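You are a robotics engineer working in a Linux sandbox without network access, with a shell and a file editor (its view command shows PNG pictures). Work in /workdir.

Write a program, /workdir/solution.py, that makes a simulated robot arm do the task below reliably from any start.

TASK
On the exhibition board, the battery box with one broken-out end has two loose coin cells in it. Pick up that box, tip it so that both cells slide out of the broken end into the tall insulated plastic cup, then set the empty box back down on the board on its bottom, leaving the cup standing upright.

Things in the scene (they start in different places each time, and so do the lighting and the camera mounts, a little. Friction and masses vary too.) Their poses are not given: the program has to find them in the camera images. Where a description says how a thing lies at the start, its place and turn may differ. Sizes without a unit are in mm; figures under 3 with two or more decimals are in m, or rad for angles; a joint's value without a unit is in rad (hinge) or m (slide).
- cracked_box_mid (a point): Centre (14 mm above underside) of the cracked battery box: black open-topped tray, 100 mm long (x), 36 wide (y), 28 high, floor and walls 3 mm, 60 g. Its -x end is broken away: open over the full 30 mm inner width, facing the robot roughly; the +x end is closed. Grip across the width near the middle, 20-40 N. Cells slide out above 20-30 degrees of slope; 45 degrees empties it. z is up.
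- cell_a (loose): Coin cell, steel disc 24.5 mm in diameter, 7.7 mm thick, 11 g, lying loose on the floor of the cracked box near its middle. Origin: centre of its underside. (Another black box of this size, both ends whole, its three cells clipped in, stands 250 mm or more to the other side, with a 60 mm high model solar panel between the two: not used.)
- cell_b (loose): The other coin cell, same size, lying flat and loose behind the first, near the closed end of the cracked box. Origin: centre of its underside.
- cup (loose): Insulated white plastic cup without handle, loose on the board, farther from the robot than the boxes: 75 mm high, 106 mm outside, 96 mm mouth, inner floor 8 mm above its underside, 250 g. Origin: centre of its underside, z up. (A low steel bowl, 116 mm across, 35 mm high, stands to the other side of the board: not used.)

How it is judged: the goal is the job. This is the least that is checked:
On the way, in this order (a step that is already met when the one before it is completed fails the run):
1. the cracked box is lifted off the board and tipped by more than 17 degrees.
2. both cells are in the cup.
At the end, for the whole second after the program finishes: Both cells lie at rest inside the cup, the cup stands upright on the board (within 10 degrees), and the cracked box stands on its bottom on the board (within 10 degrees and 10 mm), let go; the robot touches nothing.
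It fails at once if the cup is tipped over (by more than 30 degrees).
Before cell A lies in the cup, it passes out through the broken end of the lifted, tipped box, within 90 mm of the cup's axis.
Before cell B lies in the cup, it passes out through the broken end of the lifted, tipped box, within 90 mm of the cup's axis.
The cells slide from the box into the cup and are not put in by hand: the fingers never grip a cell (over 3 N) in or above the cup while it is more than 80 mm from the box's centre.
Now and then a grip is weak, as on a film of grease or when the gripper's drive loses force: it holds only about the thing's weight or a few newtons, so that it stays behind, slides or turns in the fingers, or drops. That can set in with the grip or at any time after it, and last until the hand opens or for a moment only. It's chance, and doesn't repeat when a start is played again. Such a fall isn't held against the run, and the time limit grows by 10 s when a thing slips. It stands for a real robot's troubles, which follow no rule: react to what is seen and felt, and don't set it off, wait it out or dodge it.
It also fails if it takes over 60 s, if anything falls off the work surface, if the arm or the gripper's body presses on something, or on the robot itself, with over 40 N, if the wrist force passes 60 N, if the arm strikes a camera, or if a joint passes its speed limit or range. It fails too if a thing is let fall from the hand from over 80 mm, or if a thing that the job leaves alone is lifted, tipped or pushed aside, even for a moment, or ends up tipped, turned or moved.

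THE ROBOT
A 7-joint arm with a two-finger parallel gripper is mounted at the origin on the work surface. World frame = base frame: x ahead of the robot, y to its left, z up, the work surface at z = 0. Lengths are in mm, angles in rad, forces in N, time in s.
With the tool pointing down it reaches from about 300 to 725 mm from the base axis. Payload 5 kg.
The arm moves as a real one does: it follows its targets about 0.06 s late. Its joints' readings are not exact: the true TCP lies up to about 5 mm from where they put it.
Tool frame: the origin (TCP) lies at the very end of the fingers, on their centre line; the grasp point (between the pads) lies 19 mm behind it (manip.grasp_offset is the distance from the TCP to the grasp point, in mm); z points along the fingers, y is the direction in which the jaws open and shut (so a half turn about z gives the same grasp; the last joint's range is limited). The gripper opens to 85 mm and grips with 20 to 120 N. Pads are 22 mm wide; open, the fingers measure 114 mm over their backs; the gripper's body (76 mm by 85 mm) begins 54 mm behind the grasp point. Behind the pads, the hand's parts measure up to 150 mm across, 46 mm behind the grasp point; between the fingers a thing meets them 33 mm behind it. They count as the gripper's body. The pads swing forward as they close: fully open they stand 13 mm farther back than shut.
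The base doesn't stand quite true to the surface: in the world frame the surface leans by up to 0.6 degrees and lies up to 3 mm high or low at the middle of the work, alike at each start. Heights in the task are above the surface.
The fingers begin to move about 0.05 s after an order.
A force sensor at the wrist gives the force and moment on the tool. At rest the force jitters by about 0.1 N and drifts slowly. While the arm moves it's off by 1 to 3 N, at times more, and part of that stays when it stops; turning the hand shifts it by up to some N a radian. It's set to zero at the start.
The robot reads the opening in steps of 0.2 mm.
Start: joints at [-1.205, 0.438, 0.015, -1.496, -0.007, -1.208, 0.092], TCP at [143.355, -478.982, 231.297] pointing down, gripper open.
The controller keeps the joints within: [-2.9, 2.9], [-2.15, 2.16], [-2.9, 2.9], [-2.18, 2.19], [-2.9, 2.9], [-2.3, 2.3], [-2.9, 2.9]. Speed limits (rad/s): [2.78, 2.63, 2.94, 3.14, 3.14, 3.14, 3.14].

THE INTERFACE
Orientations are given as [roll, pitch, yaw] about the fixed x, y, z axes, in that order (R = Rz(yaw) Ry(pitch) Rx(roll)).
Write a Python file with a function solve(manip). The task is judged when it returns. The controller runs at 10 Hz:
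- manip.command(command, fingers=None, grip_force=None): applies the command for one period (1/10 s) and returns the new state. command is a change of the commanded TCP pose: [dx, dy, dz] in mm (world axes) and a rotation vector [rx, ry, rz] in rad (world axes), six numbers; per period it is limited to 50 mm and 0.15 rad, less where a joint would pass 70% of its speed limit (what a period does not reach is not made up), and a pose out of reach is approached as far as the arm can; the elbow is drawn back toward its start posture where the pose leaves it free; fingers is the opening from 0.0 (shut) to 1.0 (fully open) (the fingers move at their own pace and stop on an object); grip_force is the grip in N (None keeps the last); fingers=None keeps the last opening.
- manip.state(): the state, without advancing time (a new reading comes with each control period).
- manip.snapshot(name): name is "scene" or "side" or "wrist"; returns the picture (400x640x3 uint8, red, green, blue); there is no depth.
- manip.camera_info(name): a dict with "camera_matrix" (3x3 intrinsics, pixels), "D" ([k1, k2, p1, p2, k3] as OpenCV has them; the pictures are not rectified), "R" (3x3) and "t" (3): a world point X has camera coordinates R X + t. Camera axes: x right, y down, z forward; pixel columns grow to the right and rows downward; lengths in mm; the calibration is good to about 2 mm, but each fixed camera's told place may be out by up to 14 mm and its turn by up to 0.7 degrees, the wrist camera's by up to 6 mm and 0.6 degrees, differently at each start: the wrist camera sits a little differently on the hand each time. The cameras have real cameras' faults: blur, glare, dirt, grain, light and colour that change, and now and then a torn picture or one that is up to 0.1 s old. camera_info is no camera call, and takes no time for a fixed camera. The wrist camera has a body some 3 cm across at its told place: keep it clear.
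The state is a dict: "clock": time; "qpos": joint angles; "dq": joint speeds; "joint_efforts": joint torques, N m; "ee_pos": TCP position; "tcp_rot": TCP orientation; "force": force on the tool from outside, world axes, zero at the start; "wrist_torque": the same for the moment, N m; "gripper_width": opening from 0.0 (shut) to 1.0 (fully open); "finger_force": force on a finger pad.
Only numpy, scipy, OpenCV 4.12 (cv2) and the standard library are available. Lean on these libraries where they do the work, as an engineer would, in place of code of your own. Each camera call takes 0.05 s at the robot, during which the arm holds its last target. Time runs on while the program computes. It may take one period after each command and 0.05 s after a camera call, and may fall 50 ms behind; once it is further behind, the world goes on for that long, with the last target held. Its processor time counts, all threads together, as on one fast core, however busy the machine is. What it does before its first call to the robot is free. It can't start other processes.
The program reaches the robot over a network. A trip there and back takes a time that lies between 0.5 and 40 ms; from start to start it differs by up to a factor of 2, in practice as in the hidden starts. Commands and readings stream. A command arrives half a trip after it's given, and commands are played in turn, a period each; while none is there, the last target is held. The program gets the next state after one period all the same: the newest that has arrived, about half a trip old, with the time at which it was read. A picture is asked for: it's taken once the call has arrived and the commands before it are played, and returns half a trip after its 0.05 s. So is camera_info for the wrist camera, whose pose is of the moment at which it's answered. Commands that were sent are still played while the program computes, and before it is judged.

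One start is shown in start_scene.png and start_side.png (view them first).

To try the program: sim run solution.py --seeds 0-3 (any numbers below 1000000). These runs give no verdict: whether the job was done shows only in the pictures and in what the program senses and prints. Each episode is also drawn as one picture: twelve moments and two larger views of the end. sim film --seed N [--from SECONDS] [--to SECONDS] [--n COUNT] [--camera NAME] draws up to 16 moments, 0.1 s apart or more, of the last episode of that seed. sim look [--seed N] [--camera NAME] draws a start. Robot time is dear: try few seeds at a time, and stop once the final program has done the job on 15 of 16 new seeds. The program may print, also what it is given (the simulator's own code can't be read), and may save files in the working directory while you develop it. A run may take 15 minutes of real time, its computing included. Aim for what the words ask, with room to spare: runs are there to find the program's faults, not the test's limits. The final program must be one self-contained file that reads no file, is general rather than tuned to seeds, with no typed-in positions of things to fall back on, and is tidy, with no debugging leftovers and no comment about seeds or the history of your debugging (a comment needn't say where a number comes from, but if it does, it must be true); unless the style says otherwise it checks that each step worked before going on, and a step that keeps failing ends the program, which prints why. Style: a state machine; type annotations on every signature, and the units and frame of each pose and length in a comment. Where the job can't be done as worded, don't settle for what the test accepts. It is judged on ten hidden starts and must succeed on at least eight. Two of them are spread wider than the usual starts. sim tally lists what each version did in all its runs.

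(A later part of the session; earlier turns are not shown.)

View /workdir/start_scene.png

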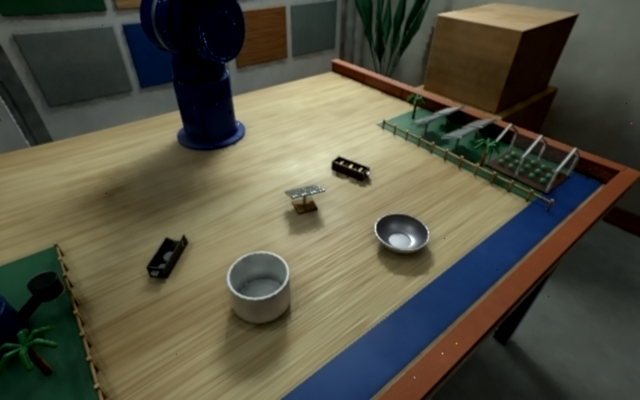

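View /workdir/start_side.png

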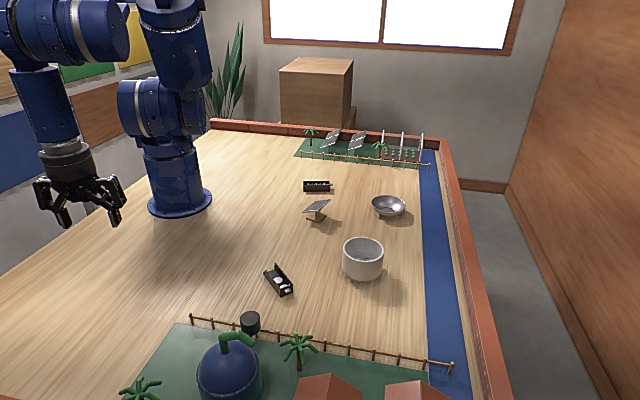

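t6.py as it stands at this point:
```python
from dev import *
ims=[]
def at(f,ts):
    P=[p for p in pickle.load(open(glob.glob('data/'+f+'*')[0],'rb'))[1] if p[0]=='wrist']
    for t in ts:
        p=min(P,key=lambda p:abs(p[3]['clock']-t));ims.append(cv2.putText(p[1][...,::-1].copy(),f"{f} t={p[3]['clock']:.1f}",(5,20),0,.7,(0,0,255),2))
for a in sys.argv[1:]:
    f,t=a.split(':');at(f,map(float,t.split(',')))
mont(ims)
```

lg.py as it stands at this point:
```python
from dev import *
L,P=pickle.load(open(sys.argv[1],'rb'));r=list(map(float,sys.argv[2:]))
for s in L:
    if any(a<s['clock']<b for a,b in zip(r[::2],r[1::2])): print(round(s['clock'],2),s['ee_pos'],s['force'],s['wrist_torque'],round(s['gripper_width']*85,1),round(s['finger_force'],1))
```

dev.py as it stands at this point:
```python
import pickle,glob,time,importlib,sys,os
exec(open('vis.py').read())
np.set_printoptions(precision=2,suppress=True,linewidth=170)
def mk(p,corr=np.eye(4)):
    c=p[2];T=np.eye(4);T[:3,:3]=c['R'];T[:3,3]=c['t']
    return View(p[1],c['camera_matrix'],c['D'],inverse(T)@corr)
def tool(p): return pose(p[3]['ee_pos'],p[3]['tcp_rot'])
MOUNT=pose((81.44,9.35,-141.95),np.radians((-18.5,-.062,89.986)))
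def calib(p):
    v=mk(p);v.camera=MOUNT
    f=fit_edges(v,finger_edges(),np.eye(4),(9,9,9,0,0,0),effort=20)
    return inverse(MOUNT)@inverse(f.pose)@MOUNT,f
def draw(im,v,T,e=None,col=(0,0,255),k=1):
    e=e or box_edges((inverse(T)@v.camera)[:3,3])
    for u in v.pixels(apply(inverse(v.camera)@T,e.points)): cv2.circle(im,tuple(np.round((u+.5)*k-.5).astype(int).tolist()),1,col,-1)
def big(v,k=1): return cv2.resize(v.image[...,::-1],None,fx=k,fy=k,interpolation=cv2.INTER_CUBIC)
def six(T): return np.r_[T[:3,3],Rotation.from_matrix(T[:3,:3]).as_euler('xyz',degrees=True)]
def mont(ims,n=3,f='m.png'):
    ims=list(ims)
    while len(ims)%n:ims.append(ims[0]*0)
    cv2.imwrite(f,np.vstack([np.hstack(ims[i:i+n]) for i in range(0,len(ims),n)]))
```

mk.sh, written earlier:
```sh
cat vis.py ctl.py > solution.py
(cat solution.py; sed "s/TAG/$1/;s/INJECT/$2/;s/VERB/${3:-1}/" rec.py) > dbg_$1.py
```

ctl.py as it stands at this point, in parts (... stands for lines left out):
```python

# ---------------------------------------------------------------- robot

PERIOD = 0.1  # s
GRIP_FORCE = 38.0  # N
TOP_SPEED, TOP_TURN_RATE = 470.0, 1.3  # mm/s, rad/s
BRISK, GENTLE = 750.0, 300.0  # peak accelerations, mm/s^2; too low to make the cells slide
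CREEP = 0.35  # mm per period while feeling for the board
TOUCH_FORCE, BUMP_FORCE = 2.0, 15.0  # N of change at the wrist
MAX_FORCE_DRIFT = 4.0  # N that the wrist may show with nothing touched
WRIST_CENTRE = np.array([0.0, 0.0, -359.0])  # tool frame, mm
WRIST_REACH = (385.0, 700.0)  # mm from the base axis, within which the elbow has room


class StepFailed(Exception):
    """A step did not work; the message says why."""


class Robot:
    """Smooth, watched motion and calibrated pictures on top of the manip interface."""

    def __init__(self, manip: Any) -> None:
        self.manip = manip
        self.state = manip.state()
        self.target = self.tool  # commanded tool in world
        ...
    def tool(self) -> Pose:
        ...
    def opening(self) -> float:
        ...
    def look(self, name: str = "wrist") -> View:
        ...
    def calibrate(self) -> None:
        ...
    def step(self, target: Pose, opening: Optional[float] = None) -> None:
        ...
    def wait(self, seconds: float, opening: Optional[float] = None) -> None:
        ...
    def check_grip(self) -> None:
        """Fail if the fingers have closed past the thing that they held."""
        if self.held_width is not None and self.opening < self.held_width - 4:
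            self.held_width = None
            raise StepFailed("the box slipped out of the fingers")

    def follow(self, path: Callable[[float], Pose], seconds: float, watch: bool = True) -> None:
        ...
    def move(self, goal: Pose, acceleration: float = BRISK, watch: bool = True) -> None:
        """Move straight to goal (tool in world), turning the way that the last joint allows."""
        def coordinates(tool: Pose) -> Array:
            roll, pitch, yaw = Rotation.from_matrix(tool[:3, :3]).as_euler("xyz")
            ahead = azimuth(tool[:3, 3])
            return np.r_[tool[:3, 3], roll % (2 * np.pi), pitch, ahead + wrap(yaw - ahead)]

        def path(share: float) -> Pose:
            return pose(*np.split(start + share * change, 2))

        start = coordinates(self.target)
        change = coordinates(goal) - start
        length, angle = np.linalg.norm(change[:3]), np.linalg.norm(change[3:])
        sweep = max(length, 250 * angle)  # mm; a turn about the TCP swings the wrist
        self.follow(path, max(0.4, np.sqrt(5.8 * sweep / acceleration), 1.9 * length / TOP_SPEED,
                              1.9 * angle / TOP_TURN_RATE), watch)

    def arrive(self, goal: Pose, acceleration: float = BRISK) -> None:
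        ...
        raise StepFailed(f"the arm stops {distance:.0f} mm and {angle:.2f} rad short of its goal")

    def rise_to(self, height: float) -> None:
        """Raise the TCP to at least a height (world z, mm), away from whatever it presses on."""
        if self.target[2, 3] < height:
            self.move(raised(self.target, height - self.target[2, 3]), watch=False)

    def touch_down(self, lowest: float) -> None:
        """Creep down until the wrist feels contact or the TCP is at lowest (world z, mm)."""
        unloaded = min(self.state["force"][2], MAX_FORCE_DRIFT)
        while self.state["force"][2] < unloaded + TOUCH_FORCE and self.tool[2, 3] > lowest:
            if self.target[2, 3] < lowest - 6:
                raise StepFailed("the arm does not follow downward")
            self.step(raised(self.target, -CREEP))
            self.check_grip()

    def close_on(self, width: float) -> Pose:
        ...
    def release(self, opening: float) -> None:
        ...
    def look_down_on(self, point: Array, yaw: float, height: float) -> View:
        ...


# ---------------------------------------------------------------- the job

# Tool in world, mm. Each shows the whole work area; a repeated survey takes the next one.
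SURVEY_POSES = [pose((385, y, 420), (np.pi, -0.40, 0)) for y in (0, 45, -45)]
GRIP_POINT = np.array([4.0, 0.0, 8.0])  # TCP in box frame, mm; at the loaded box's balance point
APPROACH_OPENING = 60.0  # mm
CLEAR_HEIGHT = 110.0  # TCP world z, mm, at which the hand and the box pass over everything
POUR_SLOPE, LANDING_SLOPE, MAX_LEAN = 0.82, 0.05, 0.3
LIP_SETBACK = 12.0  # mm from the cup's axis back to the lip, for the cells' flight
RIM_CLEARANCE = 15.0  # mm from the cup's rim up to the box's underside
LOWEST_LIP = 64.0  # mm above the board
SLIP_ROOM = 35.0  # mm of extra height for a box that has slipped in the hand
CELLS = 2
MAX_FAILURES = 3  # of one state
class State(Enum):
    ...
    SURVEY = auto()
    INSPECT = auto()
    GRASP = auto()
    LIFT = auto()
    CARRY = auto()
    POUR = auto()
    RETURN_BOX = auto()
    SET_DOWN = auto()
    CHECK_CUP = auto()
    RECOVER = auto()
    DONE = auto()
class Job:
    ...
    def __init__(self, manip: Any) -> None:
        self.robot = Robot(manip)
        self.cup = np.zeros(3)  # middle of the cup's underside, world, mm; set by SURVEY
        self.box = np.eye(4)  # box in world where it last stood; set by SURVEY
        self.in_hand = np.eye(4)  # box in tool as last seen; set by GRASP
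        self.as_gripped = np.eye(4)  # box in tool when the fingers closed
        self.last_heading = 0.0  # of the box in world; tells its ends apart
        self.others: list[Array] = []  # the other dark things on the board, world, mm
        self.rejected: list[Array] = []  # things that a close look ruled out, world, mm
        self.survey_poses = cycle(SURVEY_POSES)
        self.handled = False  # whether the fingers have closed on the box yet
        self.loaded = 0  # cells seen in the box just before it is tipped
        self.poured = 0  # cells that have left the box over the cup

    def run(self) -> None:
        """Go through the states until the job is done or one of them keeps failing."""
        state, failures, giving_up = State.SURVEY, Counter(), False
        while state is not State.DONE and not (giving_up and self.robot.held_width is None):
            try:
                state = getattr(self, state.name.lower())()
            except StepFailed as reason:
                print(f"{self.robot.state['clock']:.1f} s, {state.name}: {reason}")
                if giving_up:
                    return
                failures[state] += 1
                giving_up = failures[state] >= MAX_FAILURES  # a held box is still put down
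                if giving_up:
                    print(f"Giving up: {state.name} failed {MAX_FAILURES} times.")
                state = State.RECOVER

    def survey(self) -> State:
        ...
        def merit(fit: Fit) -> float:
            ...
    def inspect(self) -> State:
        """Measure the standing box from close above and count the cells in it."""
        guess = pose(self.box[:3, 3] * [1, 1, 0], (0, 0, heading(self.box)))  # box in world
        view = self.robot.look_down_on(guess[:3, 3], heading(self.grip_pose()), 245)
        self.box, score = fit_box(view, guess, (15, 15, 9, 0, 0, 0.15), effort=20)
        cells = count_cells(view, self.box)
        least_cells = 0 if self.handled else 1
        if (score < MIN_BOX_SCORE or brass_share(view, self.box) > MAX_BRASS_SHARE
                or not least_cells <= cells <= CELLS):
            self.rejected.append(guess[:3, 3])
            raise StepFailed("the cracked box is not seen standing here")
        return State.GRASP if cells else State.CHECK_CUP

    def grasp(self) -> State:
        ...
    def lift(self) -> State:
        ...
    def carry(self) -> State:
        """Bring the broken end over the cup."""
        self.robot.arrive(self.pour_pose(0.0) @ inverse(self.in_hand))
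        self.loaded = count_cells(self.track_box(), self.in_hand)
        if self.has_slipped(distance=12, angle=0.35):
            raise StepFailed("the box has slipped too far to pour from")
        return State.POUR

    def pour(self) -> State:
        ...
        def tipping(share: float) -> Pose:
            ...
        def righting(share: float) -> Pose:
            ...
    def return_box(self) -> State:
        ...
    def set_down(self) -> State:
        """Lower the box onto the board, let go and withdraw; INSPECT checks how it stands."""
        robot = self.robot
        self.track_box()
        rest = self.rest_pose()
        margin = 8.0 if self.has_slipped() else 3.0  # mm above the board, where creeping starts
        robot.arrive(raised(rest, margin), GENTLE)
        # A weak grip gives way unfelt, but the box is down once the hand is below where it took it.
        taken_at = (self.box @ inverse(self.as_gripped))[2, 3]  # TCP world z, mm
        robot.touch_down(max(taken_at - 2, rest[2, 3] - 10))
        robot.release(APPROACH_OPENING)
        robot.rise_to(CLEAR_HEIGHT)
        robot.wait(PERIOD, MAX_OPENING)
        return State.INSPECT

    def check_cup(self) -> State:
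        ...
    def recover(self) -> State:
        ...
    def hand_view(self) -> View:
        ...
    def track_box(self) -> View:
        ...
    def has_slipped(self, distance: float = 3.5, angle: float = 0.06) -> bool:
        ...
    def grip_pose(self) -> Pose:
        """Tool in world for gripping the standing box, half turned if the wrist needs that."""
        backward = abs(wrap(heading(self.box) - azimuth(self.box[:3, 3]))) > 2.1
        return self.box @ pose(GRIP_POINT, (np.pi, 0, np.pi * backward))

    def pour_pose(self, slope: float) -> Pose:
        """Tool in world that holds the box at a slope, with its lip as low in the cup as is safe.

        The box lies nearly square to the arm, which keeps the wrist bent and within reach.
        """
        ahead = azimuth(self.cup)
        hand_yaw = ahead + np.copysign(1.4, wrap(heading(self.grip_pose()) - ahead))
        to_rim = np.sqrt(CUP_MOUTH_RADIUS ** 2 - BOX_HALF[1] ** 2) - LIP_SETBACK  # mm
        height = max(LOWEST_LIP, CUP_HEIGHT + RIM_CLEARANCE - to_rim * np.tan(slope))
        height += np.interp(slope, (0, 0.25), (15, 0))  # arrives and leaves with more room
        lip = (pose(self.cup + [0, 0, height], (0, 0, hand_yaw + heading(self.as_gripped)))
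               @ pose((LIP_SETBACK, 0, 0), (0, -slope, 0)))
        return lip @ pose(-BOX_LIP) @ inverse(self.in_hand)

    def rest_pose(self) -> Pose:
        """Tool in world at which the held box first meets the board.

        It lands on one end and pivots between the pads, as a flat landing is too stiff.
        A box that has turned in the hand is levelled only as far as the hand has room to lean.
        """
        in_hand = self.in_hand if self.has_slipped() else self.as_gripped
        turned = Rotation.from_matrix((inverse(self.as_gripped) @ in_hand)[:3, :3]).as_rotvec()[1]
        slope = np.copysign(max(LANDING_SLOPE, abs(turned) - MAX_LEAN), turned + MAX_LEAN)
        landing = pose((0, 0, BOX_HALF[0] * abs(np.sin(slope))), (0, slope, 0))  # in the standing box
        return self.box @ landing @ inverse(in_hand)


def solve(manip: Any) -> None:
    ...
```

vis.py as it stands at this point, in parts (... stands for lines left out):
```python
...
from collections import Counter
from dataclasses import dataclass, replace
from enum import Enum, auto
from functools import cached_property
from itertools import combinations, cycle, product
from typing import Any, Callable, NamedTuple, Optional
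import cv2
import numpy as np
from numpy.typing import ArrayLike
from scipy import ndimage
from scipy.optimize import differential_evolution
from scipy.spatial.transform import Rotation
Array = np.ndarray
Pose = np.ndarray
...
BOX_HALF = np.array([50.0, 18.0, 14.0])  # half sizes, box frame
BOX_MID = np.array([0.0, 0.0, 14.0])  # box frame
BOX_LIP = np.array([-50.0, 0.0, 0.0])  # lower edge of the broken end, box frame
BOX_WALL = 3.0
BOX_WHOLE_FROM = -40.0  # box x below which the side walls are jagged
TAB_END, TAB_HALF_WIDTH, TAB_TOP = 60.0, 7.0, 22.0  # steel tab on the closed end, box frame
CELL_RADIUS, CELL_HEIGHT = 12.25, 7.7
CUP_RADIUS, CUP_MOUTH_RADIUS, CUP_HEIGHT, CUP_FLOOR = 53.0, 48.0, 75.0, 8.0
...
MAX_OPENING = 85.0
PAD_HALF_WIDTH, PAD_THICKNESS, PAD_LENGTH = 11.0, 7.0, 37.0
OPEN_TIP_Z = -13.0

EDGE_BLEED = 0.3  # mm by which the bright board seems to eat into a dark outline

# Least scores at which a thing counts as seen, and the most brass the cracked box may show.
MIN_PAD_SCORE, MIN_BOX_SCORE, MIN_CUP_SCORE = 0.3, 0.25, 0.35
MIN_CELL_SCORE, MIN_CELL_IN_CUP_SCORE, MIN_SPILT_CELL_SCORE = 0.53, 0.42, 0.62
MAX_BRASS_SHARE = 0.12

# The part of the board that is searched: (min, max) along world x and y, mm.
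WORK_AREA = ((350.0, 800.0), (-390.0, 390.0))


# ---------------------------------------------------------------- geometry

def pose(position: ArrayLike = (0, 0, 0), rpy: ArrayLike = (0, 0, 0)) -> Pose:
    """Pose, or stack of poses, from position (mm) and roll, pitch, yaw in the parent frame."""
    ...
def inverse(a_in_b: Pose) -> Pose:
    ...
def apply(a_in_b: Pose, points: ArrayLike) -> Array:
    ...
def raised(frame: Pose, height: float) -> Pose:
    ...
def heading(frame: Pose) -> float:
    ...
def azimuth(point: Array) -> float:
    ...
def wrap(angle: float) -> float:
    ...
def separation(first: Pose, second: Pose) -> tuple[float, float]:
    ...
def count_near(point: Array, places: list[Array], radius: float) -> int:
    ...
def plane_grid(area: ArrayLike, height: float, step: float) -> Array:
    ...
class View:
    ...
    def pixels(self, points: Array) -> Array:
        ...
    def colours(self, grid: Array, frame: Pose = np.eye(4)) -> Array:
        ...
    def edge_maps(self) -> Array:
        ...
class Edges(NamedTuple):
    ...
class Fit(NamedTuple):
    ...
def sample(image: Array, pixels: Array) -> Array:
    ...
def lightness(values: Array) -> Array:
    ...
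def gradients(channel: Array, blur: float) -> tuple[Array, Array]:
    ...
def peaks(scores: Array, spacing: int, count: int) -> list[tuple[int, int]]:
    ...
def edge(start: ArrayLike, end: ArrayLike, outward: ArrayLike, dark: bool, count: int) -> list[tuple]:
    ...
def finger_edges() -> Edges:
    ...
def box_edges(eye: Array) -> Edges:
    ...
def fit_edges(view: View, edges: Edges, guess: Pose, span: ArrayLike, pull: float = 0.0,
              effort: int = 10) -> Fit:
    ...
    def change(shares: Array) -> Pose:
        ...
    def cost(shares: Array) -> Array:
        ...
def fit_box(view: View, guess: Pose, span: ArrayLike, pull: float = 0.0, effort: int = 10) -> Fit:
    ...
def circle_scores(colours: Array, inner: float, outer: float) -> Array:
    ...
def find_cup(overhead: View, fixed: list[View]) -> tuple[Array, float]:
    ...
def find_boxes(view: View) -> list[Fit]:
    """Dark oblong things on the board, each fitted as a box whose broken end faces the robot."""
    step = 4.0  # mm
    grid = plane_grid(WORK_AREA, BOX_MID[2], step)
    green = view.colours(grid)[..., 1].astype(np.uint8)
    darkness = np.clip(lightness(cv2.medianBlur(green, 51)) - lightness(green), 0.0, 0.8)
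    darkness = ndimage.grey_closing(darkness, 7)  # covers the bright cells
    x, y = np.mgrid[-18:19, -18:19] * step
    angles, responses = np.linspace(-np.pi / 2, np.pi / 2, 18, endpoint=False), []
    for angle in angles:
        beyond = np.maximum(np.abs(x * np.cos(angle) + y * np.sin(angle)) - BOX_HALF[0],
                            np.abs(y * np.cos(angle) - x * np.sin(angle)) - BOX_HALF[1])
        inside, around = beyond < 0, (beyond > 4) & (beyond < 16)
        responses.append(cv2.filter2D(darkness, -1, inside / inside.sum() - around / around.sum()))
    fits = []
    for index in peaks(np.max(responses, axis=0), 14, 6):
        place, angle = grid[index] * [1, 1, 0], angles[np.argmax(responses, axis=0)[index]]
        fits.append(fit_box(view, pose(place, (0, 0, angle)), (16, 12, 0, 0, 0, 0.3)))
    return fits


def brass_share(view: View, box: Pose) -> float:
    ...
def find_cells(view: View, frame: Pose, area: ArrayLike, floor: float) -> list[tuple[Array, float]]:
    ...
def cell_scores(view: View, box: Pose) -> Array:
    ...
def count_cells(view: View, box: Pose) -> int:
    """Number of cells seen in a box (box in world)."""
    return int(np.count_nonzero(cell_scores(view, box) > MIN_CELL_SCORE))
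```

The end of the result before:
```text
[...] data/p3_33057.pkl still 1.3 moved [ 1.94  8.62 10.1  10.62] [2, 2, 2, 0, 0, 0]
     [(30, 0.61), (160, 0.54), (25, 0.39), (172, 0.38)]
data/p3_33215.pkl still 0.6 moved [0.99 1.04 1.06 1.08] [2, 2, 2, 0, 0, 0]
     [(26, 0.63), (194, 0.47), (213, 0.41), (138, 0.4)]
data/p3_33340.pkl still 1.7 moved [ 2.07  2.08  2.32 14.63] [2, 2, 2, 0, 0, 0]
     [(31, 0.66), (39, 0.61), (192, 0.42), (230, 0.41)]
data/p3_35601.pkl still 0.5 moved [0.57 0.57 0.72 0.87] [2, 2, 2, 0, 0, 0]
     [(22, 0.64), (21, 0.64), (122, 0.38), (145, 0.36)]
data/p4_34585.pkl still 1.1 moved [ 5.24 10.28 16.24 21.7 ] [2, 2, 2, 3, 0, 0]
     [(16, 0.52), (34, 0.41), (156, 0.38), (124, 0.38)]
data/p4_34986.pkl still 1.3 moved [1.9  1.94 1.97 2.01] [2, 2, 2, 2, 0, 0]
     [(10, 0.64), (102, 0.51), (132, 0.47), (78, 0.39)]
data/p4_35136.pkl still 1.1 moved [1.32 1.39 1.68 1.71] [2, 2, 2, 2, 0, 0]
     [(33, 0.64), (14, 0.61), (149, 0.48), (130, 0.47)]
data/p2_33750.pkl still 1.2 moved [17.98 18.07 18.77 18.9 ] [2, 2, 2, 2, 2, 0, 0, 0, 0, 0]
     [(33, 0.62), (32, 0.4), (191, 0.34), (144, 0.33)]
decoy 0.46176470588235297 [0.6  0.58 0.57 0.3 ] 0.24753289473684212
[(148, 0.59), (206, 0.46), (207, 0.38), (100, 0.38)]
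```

```bash
cd /workdir; python3 - <<'E'
s=open('ctl.py').read()
def rep(a,b):
    global s
    assert a in s,a
    s=s.replace(a,b)
rep('''class Robot:''','''class GripLost(StepFailed):
    """The box has left the fingers."""


class Robot:''')
rep('StepFailed("the box slipped out','GripLost("the box slipped out')
rep('''                failures[state] += 1
''','''                if isinstance(reason, GripLost):
                    self.last_heading = heading(self.robot.tool @ self.as_gripped)
                failures[state] += 1
''')
rep('''        return State.GRASP if''','''        self.last_heading = heading(self.box)
        return State.GRASP if''')
rep("# of the box in world; tells its ends apart","# box in world; at first its broken end roughly faces the robot")
rep('''lowest: float) -> None:
        """Creep down until the wrist feels contact or the TCP is at lowest (world z, mm)."""''','''expected: float, lowest: float) -> None:
        """Creep down to a contact near expected, but not below lowest (TCP world z, mm)."""''')
rep("            self.step(raised(self.target, -CREEP))","            far = self.target[2, 3] > expected + 5\n            self.step(raised(self.target, -FAST_CREEP if far else -CREEP))")
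rep("CREEP = 0.35","CREEP, FAST_CREEP = 0.35, 1.0")
rep("margin = 8.0 if","margin = 16.0 if")
rep("robot.touch_down(max","robot.touch_down(rest[2, 3], max")
rep("MIN_SPILT_CELL_SCORE","MIN_CELL_SCORE")
rep("APPROACH_OPENING = 60.0","APPROACH_OPENING = 55.0")
rep("self.loaded = count_cells(self.track_box(), self.in_hand)","self.loaded = min(CELLS, count_cells(self.track_box(), self.in_hand))")
rep('''"""Tool in world that holds the box at a slope, with''','''"""Box in world at a slope, with''')
rep("return lip @ pose(-BOX_LIP) @ inverse(self.in_hand)","return lip @ pose(-BOX_LIP)")
open('ctl.py','w').write(s)
s=open('vis.py').read()
rep(", MIN_SPILT_CELL_SCORE = 0.53, 0.42, 0.62"," = 0.53, 0.42")
open('vis.py','w').write(s)
E
sh mk.sh i4 "('lift',1,9,40)" 0 && sim run dbg_i4.py --seeds 0
sh mk.sh i5 "('carry',8,1,36.6)" 1 && sim run dbg_i5.py --seeds 11
```

```text
unused ['solve'] long []
seed 0: ran (36.63 s, 0.92 s of it while the program computed)
  peaks (forces smoothed over 0.04 s; joint_speed as a share of its limit): {'wrist_N': 17.17, 'joint_speed': 0.56}
  printed:
    data/i4_33750.pkl
    8.9 s, LIFT: the box slips in the fingers
    10.0 s, SET_DOWN: the box slipped out of the fingers
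    29.7 s, SET_DOWN: the hand or the box bumped into something
    Done: 2 cells poured, 1 of them seen lying flat in the cup.
seed 0 drawn, picture: /workdir/pics/film_27_0.png
1 run
unused ['solve'] long []
seed 11: ran (38.66 s, 0.77 s of it while the program computed)
  peaks (forces smoothed over 0.04 s; joint_speed as a share of its limit): {'wrist_N': 11.18, 'joint_speed': 0.78}
  printed:
    data/i5_31007.pkl
       > 0.0 survey box [0. 0. 0. 0. 0. 0.] hand [0. 0. 0. 0. 0. 0.]
       > 2.8 inspect box [336.65 278.93   0.     0.     0.    -8.45] hand [0. 0. 0. 0. 0. 0.]
       > 6.4 grasp box [338.95 283.55  -1.12   0.     0.    -7.53] hand [0. 0. 0. 0. 0. 0.]
       > 9.4 lift box [340.18 283.94  -2.4   -0.     0.01  -7.4 ] hand [  -2.53   -0.04    8.34 -180.      0.      0.  ]
       > 10.9 carry box [340.18 283.94  -2.4   -0.     0.01  -7.4 ] hand [  -2.54   -0.04    8.33 -180.      0.1     0.  ]
    12.0 s, CARRY: the box slipped out of the fingers
       > 12.0 recover box [340.18 283.94  -2.4   -0.     0.01  -7.4 ] hand [  -2.54   -0.04    8.33 -180.      0.1     0.  ]
       > 12.6 survey box [340.18 283.94  -2.4   -0.     0.01  -7.4 ] hand [  -2.54   -0.04    8.33 -180.      0.1     0.  ]
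       > 14.5 inspect box [434.68 148.53   0.     0.     0.   -43.44] hand [  -2.54   -0.04    8.33 -180.      0.1     0.  ]
       > 17.0 grasp box [434.62 149.58  -3.6    0.     0.   -43.12] hand [  -2.54   -0.04    8.33 -180.      0.1     0.  ]
       > 20.0 lift box [435.64 149.05  -3.42   0.     0.05 -42.99] hand [  -2.5    -0.22    6.86 -180.      0.      0.  ]
       > 21.5 carry box [435.64 149.05  -3.42   0.     0.05 -42.99] hand [  -2.73   -0.22    7.07 -180.     -0.13    0.  ]
       > 23.5 pour box [435.64 149.05  -3.42   0.     0.05 -42.99] hand [  -2.73   -0.22    7.07 -180.     -0.13    0.  ]
       > 28.3 return_box box [435.64 149.05  -3.42   0.     0.05 -42.99] hand [  -3.17   -0.22    7.82 -180.     -0.45    0.  ]
       > 30.0 set_down box [435.64 149.05  -3.42   0.     0.05 -42.99] hand [  -3.17   -0.22    7.82 -180.     -0.45    0.  ]
       > 34.0 inspect box [435.64 149.05  -3.42   0.     0.05 -42.99] hand [  -3.17   -0.22    7.82 -180.     -0.45    0.  ]
       > 35.1 check_cup box [433.7  148.95  -3.89   0.     0.   -43.06] hand [  -3.17   -0.22    7.82 -180.     -0.45    0.  ]
    Done: 2 cells poured, 2 of them seen lying flat in the cup.
seed 11 drawn, picture: /workdir/pics/film_28_11.png
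1 run
```

```bash
cd /workdir; python3 t6.py i5:2.8,6.3,14.5 i4:8.8,29,40;  python3 lg.py data/i4*.pkl 17 19 28.8 32; python3 - <<'E'
from dev import *
L,P=pickle.load(open('data/i5_31007.pkl','rb'))
for s in L:
    if 2.8<s['clock']<8: print(round(s['clock'],1),s['ee_pos'],s['qpos'],np.abs(s['dq']).max().round(2))
E
```

View /workdir/m.png

```text
17.07 [530.95 174.77  52.1 ] [-1.58 -0.89  1.24] [0.01 0.07 0.01] 55.0 0.0
17.18 [533.   173.64  44.23] [-2.33 -0.07  1.04] [-0.03  0.08  0.02] 55.0 0.0
17.27 [533.69 172.12  33.92] [-1.56 -0.66  0.57] [-0.03  0.07  0.01] 55.0 0.0
17.38 [531.86 171.3   22.87] [-2.47 -0.71 -1.29] [-0.01  0.08  0.01] 55.0 0.0
17.48 [530.79 171.19  13.8 ] [-1.32  0.51 -1.12] [-0.01  0.1   0.01] 55.0 0.0
17.57 [530.74 171.14   7.44] [-2.59  0.52 -0.96] [-0.03  0.08  0.01] 55.0 0.0
17.68 [530.86 171.     3.78] [-2.76  0.23 -0.22] [-0.01  0.06  0.04] 55.0 0.0
17.77 [530.81 170.83   2.48] [-2.29 -0.08 -0.06] [-0.01  0.08  0.03] 55.0 0.0
17.88 [530.62 170.76   2.51] [-2.15 -0.04  0.07] [-0.    0.09  0.01] 55.0 0.0
17.98 [530.29 170.67   2.6 ] [-2.35  0.05  0.34] [-0.01  0.07  0.  ] 55.0 0.0
18.07 [530.04 170.54   2.68] [-2.08 -0.01  0.35] [0.   0.08 0.01] 55.0 0.0
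18.18 [529.8  170.38   2.75] [-1.97 -0.27 -0.01] [-0.01  0.08  0.02] 51.4 0.0
18.27 [529.19 170.2    2.17] [-2.43 -0.44 -0.01] [-0.01  0.08  0.01] 40.1 0.0
18.38 [529.94 170.53   2.1 ] [-1.95 -0.13  0.45] [-0.01  0.07  0.03] 36.5 0.0
18.48 [530.97 171.01   2.68] [-2.14 -0.42 -1.38] [-0.02  0.09  0.01] 35.2 38.2
18.57 [531.31 171.15   2.99] [-2.42 -0.26 -0.75] [-0.01  0.08  0.01] 35.2 38.2
18.68 [531.68 171.26   3.3 ] [-2.11 -0.27 -0.96] [-0.02  0.09  0.01] 35.2 38.2
18.86 [532.05 171.38   3.62] [-2.25  0.07 -1.09] [-0.01  0.08  0.  ] 35.2 38.2
18.96 [530.67 171.06   3.92] [-1.95  0.25 -1.14] [-0.01  0.07  0.01] 35.2 38.2
28.86 [530.47 171.5   36.82] [-2.66 -0.79 -0.15] [-0.03  0.05  0.01] 34.8 44.7
28.96 [530.12 170.39  26.02] [-1.94  0.76  0.21] [-0.03  0.06  0.  ] 34.8 44.7
29.06 [529.4  169.82  17.37] [-1.93  0.15  0.14] [-0.02  0.04  0.02] 34.8 44.7
29.16 [528.53 169.53  11.34] [-1.05 -0.86 -0.37] [-0.02  0.05  0.02] 34.8 44.7
29.26 [528.06 169.39   8.21] [-6.68  2.41 13.82] [0.34 0.45 0.04] 34.8 46.4
29.36 [529.06 169.21   8.18] [-7.04  1.47 14.56] [ 0.14  0.59 -0.01] 34.8 46.5
29.46 [529.99 168.75   8.47] [-4.61  1.61  7.54] [0.16 0.28 0.02] 34.8 45.7
29.56 [530.28 168.05   8.61] [-2.81  1.42  3.3 ] [0.18 0.03 0.05] 34.8 45.3
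29.66 [530.77 167.22   8.94] [-2.09 -0.34 -1.02] [-0.03  0.05 -0.  ] 34.8 44.8
29.84 [531.01 168.63  10.56] [-2.39 -0.07 -0.74] [-0.04  0.06  0.01] 34.8 44.8
29.94 [531.06 170.37  11.24] [-2.16  0.25 -1.03] [-0.03  0.09  0.02] 34.8 44.8
30.04 [531.58 170.8   11.58] [-2.28 -0.44 -0.7 ] [-0.03  0.04  0.01] 34.8 44.8
30.14 [532.21 170.21  11.96] [-2.4  -0.41 -0.23] [-0.04  0.04  0.02] 34.8 44.8
30.24 [532.4  170.2   12.05] [-2.03 -0.39 -0.76] [-0.06  0.05  0.02] 34.8 44.8
30.34 [531.9  170.36  11.11] [-1.97 -0.22 -0.95] [-0.04  0.05  0.  ] 34.8 44.8
30.44 [531.09 170.39   9.75] [-1.85 -0.65 -0.72] [-0.03  0.05  0.01] 34.8 44.8
30.54 [530.67 170.26   8.9 ] [-2.14 -0.38 -0.23] [-0.03  0.04  0.03] 34.8 44.8
30.64 [530.58 170.3    8.51] [-4.31  0.8   6.28] [0.07 0.26 0.  ] 34.8 45.4
30.74 [530.5  170.24   8.25] [-2.79 -0.2   0.19] [-0.05  0.07  0.02] 38.4 0.0
30.84 [530.71 170.21   8.03] [-1.99 -0.13  0.32] [-0.01  0.04  0.02] 52.9 0.0
30.94 [531.01 170.28   7.93] [-2.32 -0.48  0.58] [-0.03  0.05  0.03] 55.0 0.0
31.04 [531.07 170.33   7.92] [-2.18 -0.32  0.31] [-0.06  0.05  0.02] 55.0 0.0
31.14 [531.15 170.43   7.99] [-2.26 -0.23  0.47] [-0.02  0.05  0.01] 55.0 0.0
31.24 [531.49 170.7    8.25] [-1.98  0.    0.02] [-0.03  0.06  0.01] 55.0 0.0
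31.34 [529.2  170.12  12.33] [-2.92 -0.48 -0.64] [-0.04  0.07  0.02] 55.0 0.0
31.44 [528.67 169.69  27.95] [-3.37 -1.13  0.65] [-0.03  0.06  0.01] 55.0 0.0
31.54 [530.74 170.04  50.73] [-1.41 -0.12  1.63] [-0.01  0.04  0.02] 55.0 0.0
31.64 [532.17 170.11  73.75] [-2.53  1.12  1.25] [-0.04  0.05  0.03] 55.0 0.0
31.74 [533.18 170.02  93.01] [-2.22  1.52  1.37] [-0.02  0.06  0.02] 55.0 0.0
31.84 [533.55 169.87 105.75] [-1.94  0.32  0.87] [-0.02  0.05  0.02] 55.0 0.0
31.94 [532.88 169.61 110.75] [-2.21 -0.38  0.48] [-0.    0.04  0.02] 55.0 0.0
3.4 [384.86  -1.44 420.44] [-0.14 -0.29  0.22 -1.83  0.03 -1.2   0.08] 0.07
3.5 [385.86  -0.   420.82] [-0.13 -0.29  0.22 -1.83  0.02 -1.2   0.09] 0.2
3.6 [386.96   3.72 420.04] [-0.1  -0.29  0.21 -1.83  0.01 -1.19  0.12] 0.3
3.7 [383.58   9.41 409.89] [-0.08 -0.29  0.21 -1.86  0.   -1.17  0.15] 0.48
3.8 [378.82  18.94 394.02] [-0.05 -0.29  0.23 -1.9  -0.01 -1.15  0.21] 0.69
3.9 [373.51  36.34 375.08] [-0.02 -0.29  0.26 -1.96 -0.02 -1.11  0.29] 0.91
4.0 [366.33  58.66 352.57] [ 0.01 -0.29  0.31 -2.02 -0.04 -1.07  0.39] 1.14
4.1 [357.85  84.21 328.2 ] [ 0.05 -0.29  0.38 -2.09 -0.05 -1.01  0.51] 1.37
4.2 [349.22 110.38 302.32] [ 0.12 -0.26  0.42 -2.16 -0.09 -0.96  0.66] 1.55
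4.3 [343.57 136.18 281.61] [ 0.31 -0.19  0.35 -2.17 -0.17 -0.92  0.8 ] 2.14
4.4 [335.55 155.32 257.19] [ 0.52 -0.11  0.2  -2.17 -0.22 -0.88  0.93] 2.08
4.5 [326.06 176.79 229.54] [ 0.71 -0.02  0.08 -2.17 -0.26 -0.83  1.05] 1.71
4.6 [314.8  203.36 199.53] [ 0.86  0.08  0.01 -2.17 -0.27 -0.77  1.15] 1.04
4.7 [304.96 227.89 172.34] [ 0.93  0.16 -0.01 -2.17 -0.27 -0.71  1.23] 0.75
4.8 [299.78 244.39 151.07] [ 0.96  0.23 -0.01 -2.16 -0.28 -0.67  1.28] 0.55
4.9 [296.34 256.94 135.57] [ 0.98  0.28 -0.01 -2.16 -0.28 -0.64  1.32] 0.4
5.0 [293.68 267.01 125.39] [ 0.99  0.31 -0.01 -2.15 -0.28 -0.62  1.35] 0.26
5.1 [291.75 274.97 120.2 ] [ 1.01  0.33 -0.01 -2.14 -0.28 -0.61  1.35] 0.12
5.2 [290.07 279.79 118.8 ] [ 1.02  0.33 -0.01 -2.13 -0.27 -0.61  1.36] 0.08
5.3 [290.96 279.58 119.76] [ 1.02  0.33 -0.02 -2.13 -0.26 -0.61  1.36] 0.13
5.4 [292.11 278.45 120.65] [ 1.03  0.34 -0.03 -2.13 -0.26 -0.61  1.35] 0.1
5.5 [292.07 278.37 120.38] [ 1.04  0.34 -0.04 -2.12 -0.25 -0.61  1.34] 0.07
5.6 [291.56 278.89 119.56] [ 1.04  0.34 -0.05 -2.12 -0.25 -0.61  1.34] 0.07
5.7 [290.99 280.77 117.72] [ 1.05  0.35 -0.05 -2.12 -0.24 -0.6   1.34] 0.13
5.8 [289.23 286.18 112.16] [ 1.06  0.37 -0.06 -2.11 -0.24 -0.6   1.35] 0.27
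5.9 [285.38 294.1  102.19] [ 1.08  0.4  -0.06 -2.1  -0.24 -0.58  1.36] 0.35
6.0 [281.08 300.89  91.95] [ 1.1   0.44 -0.06 -2.09 -0.23 -0.58  1.38] 0.26
6.1 [278.82 303.97  86.46] [ 1.11  0.45 -0.06 -2.08 -0.23 -0.57  1.38] 0.08
6.2 [279.35 303.84  86.58] [ 1.11  0.46 -0.07 -2.08 -0.22 -0.57  1.38] 0.08
6.3 [280.33 302.89  87.34] [ 1.11  0.45 -0.07 -2.08 -0.22 -0.57  1.38] 0.06
6.4 [280.67 303.24  88.05] [ 1.12  0.46 -0.08 -2.07 -0.21 -0.57  1.37] 0.05
6.7 [280.41 304.11  88.65] [ 1.12  0.46 -0.08 -2.07 -0.21 -0.57  1.37] 0.05
6.8 [280.34 304.68  89.06] [ 1.12  0.46 -0.09 -2.07 -0.2  -0.57  1.36] 0.11
6.8 [281.99 306.03  89.88] [ 1.12  0.46 -0.09 -2.06 -0.19 -0.57  1.34] 0.39
7.0 [290.72 304.91  89.51] [ 1.08  0.46 -0.08 -2.05 -0.17 -0.57  1.28] 0.72
7.0 [303.2  301.11  85.07] [ 1.01  0.47 -0.05 -2.02 -0.14 -0.58  1.2 ] 0.91
7.2 [318.05 296.45  78.21] [ 0.91  0.49 -0.01 -1.99 -0.1  -0.61  1.12] 0.95
7.2 [333.05 290.87  71.41] [ 0.83  0.52  0.02 -1.95 -0.07 -0.63  1.04] 0.72
7.3 [344.09 286.05  66.11] [ 0.77  0.54  0.04 -1.92 -0.06 -0.66  0.99] 0.38
7.5 [348.2  283.19  63.29] [ 0.75  0.55  0.05 -1.91 -0.05 -0.67  0.96] 0.1
7.5 [345.92 282.83  62.27] [ 0.75  0.56  0.05 -1.9  -0.04 -0.67  0.96] 0.04
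7.7 [343.26 284.84  61.68] [ 0.75  0.56  0.05 -1.9  -0.04 -0.68  0.95] 0.06
7.8 [340.09 285.53  58.81] [ 0.76  0.56  0.05 -1.9  -0.04 -0.68  0.95] 0.1
7.8 [340.54 285.34  53.14] [ 0.76  0.58  0.04 -1.9  -0.03 -0.66  0.95] 0.21
8.0 [342.86 285.    45.32] [ 0.76  0.6   0.03 -1.9  -0.03 -0.64  0.94] 0.23
```

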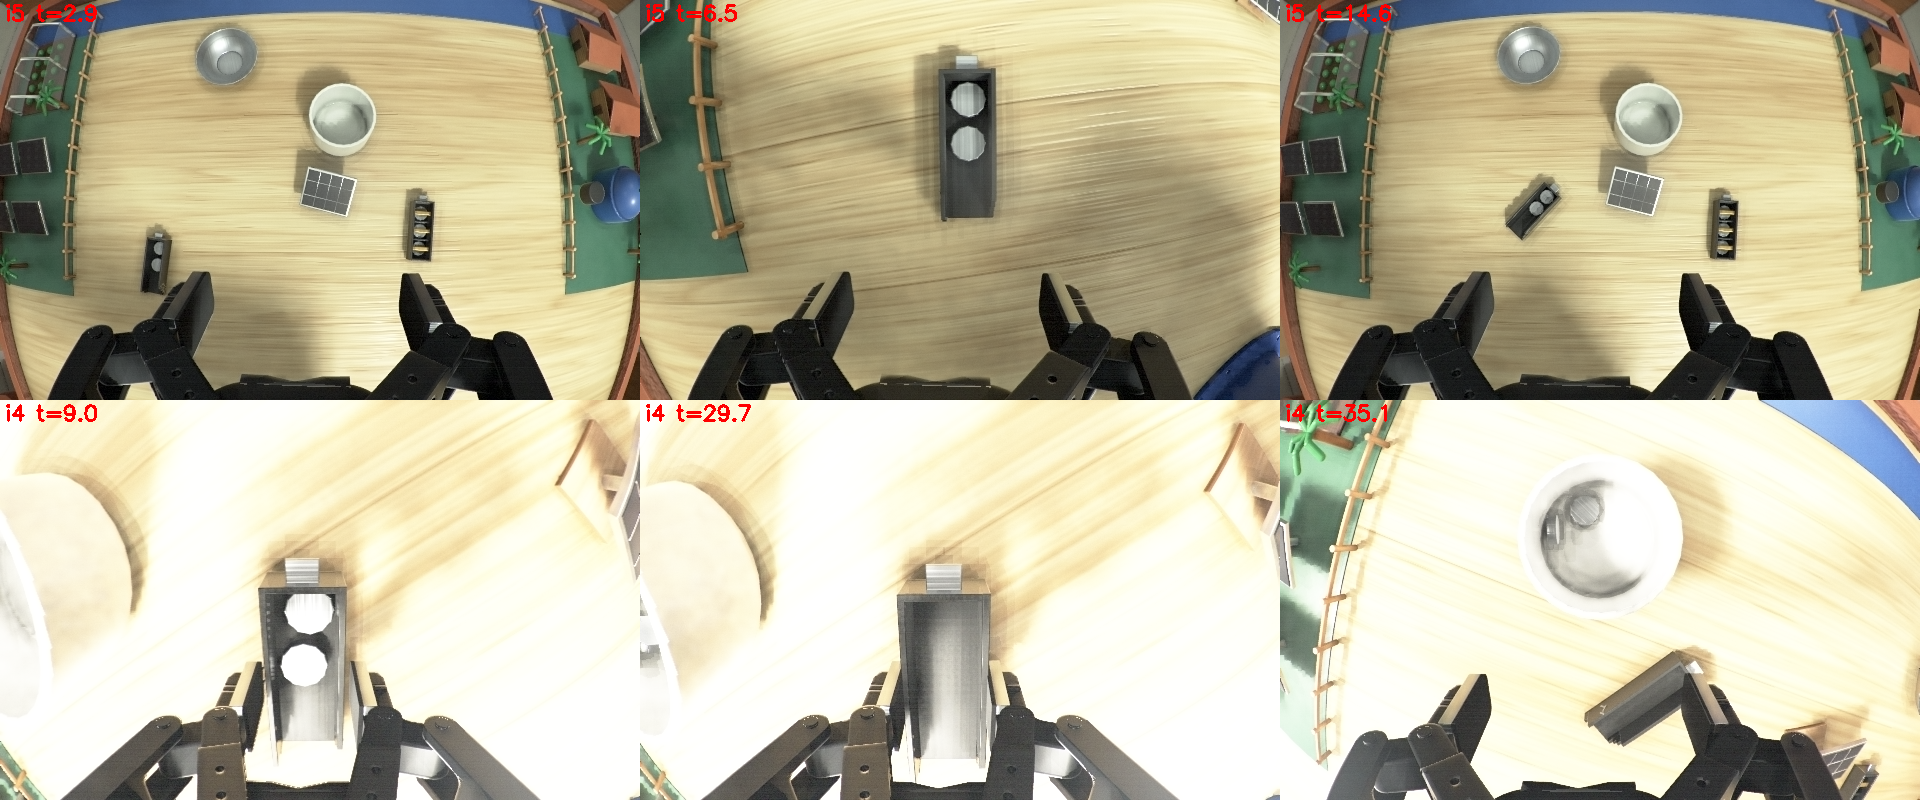

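```bash
cd /workdir; python3 - <<'E'
s=open('ctl.py').read()
def rep(a,b):
    global s
    assert a in s,a
    s=s.replace(a,b)
rep('''"""Move straight to goal (tool in world), turning the way that the last joint allows."""''','''"""Move to goal (tool in world), turning the way that the last joint allows.

        The way is straight, except that long climbs and descents bow outward to spare the elbow.
        """''')
rep("            return pose(*np.split(start + share * change, 2))","""            position, rpy = np.split(start + share * change, 2)
            position[:2] *= 1 + 4 * share * (1 - share) * bow / np.linalg.norm(position[:2])
            return pose(position, rpy)""")
rep("        length, angle = np","        bow = 70.0 if abs(change[2]) > 220 else 0.0  # mm\n        length, angle = np")
rep("(385.0, 700.0)","(395.0, 700.0)")
rep("        in_hand = self.in_hand if self.has_slipped() else self.as_gripped\n","")
rep("@ in_hand)[:3","@ self.in_hand)[:3");rep("inverse(in_hand)","inverse(self.in_hand)")
rep("0.82, 0.05, 0.3","0.82, 0.06, 0.3");rep("else 3.0 ","else 4.0 ")
rep('''which keeps the wrist bent and within reach.
''','''which keeps the wrist bent.
        At a far cup the hand also leans toward the robot to stay within reach.
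''')
rep("        hand_yaw = ahead + np.copysign(1.4, wrap(heading(self.grip_pose()) - ahead))\n","""        turn = np.copysign(1.4, wrap(heading(self.grip_pose()) - ahead)) + heading(self.as_gripped)
        lean = np.interp(np.linalg.norm(self.cup), (675, 750), (0.0, 0.2))
""")
rep('''        lip = (pose(self.cup + [0, 0, height], (0, 0, hand_yaw + heading(self.as_gripped)))
''','''        height += BOX_HALF[1] * lean
        lip = (pose(self.cup + [0, 0, height], (0, -lean, ahead)) @ pose(rpy=(0, 0, turn))
''')
open('ctl.py','w').write(s)
s=open('vis.py').read()
rep("((350.0, 800.0), (-390.0, 390.0))","((260.0, 810.0), (-410.0, 410.0))\nNEAREST_BOX = 380.0  # mm from the base axis; anything nearer in the survey is the gripper")
rep("    fits = []\n    for index in peaks(np.max(responses, axis=0), 14, 6):","    scores, fits = np.max(responses, axis=0), []\n    scores[np.linalg.norm(grid, axis=-1) < NEAREST_BOX] = -1.0\n    for index in peaks(scores, 14, 8):")
open('vis.py','w').write(s)
E
sh mk.sh i6 None 0
cat > t8.py <<'E'
from dev import *
seen=set()
for f in sorted(glob.glob('data/i*'))+sorted(glob.glob('data/p[345]*')):
    k=f[-9:]
    if k in seen: continue
    seen.add(k)
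    L,P=pickle.load(open(f,'rb'));W=[p for p in P if p[0]=='wrist' and p[3]['clock']>2]
    C,pf=calib(W[0]);v=mk(W[1],C);fx=[mk([p for p in P if p[0]==n][0]) for n in('scene','side')]
    B=find_boxes(v);rk=[b.score+cell_scores(v,b.pose)[1]-cell_scores(v,b.pose)[2]-brass_share(v,b.pose) for b in B]
    grid = plane_grid(WORK_AREA, CUP_HEIGHT, 2.)
    rings = [circle_scores(u.colours(grid), 23, 27.5) for u in (v,*fx)]
    sc = (rings[0] + sum(ndimage.maximum_filter(r, 21) for r in rings[1:])) / 3
    print(f,np.array(rk),np.array([b.score for b in B]),'cup',np.array([sc[i] for i in peaks(sc,15,2)]))
E
python3 t8.py; sed -i 's/(675, 750), (0.0, 0.2)/(400, 500), (0.0, 0.2)/' dbg_i6.py; sim run dbg_i6.py --seeds 11;python3 -c "
from dev import *
L,P=pickle.load(open('data/i6_31007.pkl','rb'));q=np.array([s['qpos'] for s in L]);print(q.min(0),q.max(0))"
```

```text
unused ['solve'] long []
data/i1_31431.pkl [0.33 0.95 0.45 0.45 0.41 0.36 0.23 0.3 ] [0.45 0.5  0.41 0.46 0.34 0.33 0.23 0.26] cup [0.74 0.53]
data/i2_35882.pkl [0.97 0.52 0.38 0.33 0.37 0.39 0.25 0.23] [0.5  0.46 0.3  0.38 0.25 0.35 0.24 0.35] cup [0.8  0.61]
data/i3_37797.pkl [1.1  0.32 0.47 0.42 0.34 0.23 0.16 0.37] [0.57 0.51 0.43 0.39 0.3  0.27 0.37 0.37] cup [0.79 0.56]
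data/i4_33750.pkl [0.93 0.47 0.41 0.32 0.37 0.07 0.2  0.54] [0.46 0.45 0.34 0.25 0.34 0.21 0.18 0.22] cup [0.67 0.52]
data/i5_31007.pkl [0.25 0.9  0.38 0.39 0.43 0.26 0.26 0.35] [0.53 0.53 0.44 0.35 0.36 0.26 0.27 0.24] cup [0.82 0.52]
data/p3_33057.pkl [0.27 1.03 0.31 0.33 0.43 0.42 0.43 0.26] [0.46 0.43 0.3  0.31 0.39 0.31 0.34 0.26] cup [0.82 0.56]
data/p3_33215.pkl [0.85 0.31 0.39 0.41 0.21 0.33 0.33 0.46] [0.5  0.31 0.37 0.37 0.51 0.35 0.29 0.46] cup [0.78 0.58]
data/p3_33340.pkl [1.02 0.4  0.2  0.41 0.41 0.45 0.38 0.35] [0.51 0.43 0.48 0.41 0.34 0.45 0.39 0.34] cup [0.65 0.45]
data/p3_35601.pkl [0.83 0.47 0.42 0.4  0.35 0.6  0.28 0.27] [0.49 0.44 0.4  0.34 0.33 0.38 0.27 0.29] cup [0.76 0.57]
data/p4_34585.pkl [0.84 0.27 0.49 0.47 0.43 0.44 0.3  0.23] [0.5  0.53 0.43 0.41 0.4  0.42 0.29 0.24] cup [0.74 0.5 ]
data/p4_34986.pkl [0.9  0.26 0.33 0.39 0.41 0.47 0.25 0.31] [0.5  0.45 0.4  0.36 0.3  0.32 0.38 0.28] cup [0.71 0.48]
data/p4_35136.pkl [0.27 0.95 0.46 0.42 0.36 0.31 0.53 0.21] [0.45 0.47 0.44 0.36 0.35 0.38 0.33 0.26] cup [0.74 0.5 ]
seed 11: ran (29.72 s, 0.77 s of it while the program computed)
  peaks (forces smoothed over 0.04 s; joint_speed as a share of its limit): {'wrist_N': 8.73, 'joint_speed': 0.56}
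  printed:
    data/i6_31007.pkl
    Done: 2 cells poured, 1 of them seen lying flat in the cup.
seed 11 drawn, picture: /workdir/pics/film_29_11.png
1 run
[-1.2  -0.34 -0.71 -2.16 -0.46 -1.21  0.01] [ 1.21  1.19  0.57 -1.49  0.23 -0.53  2.29]
```

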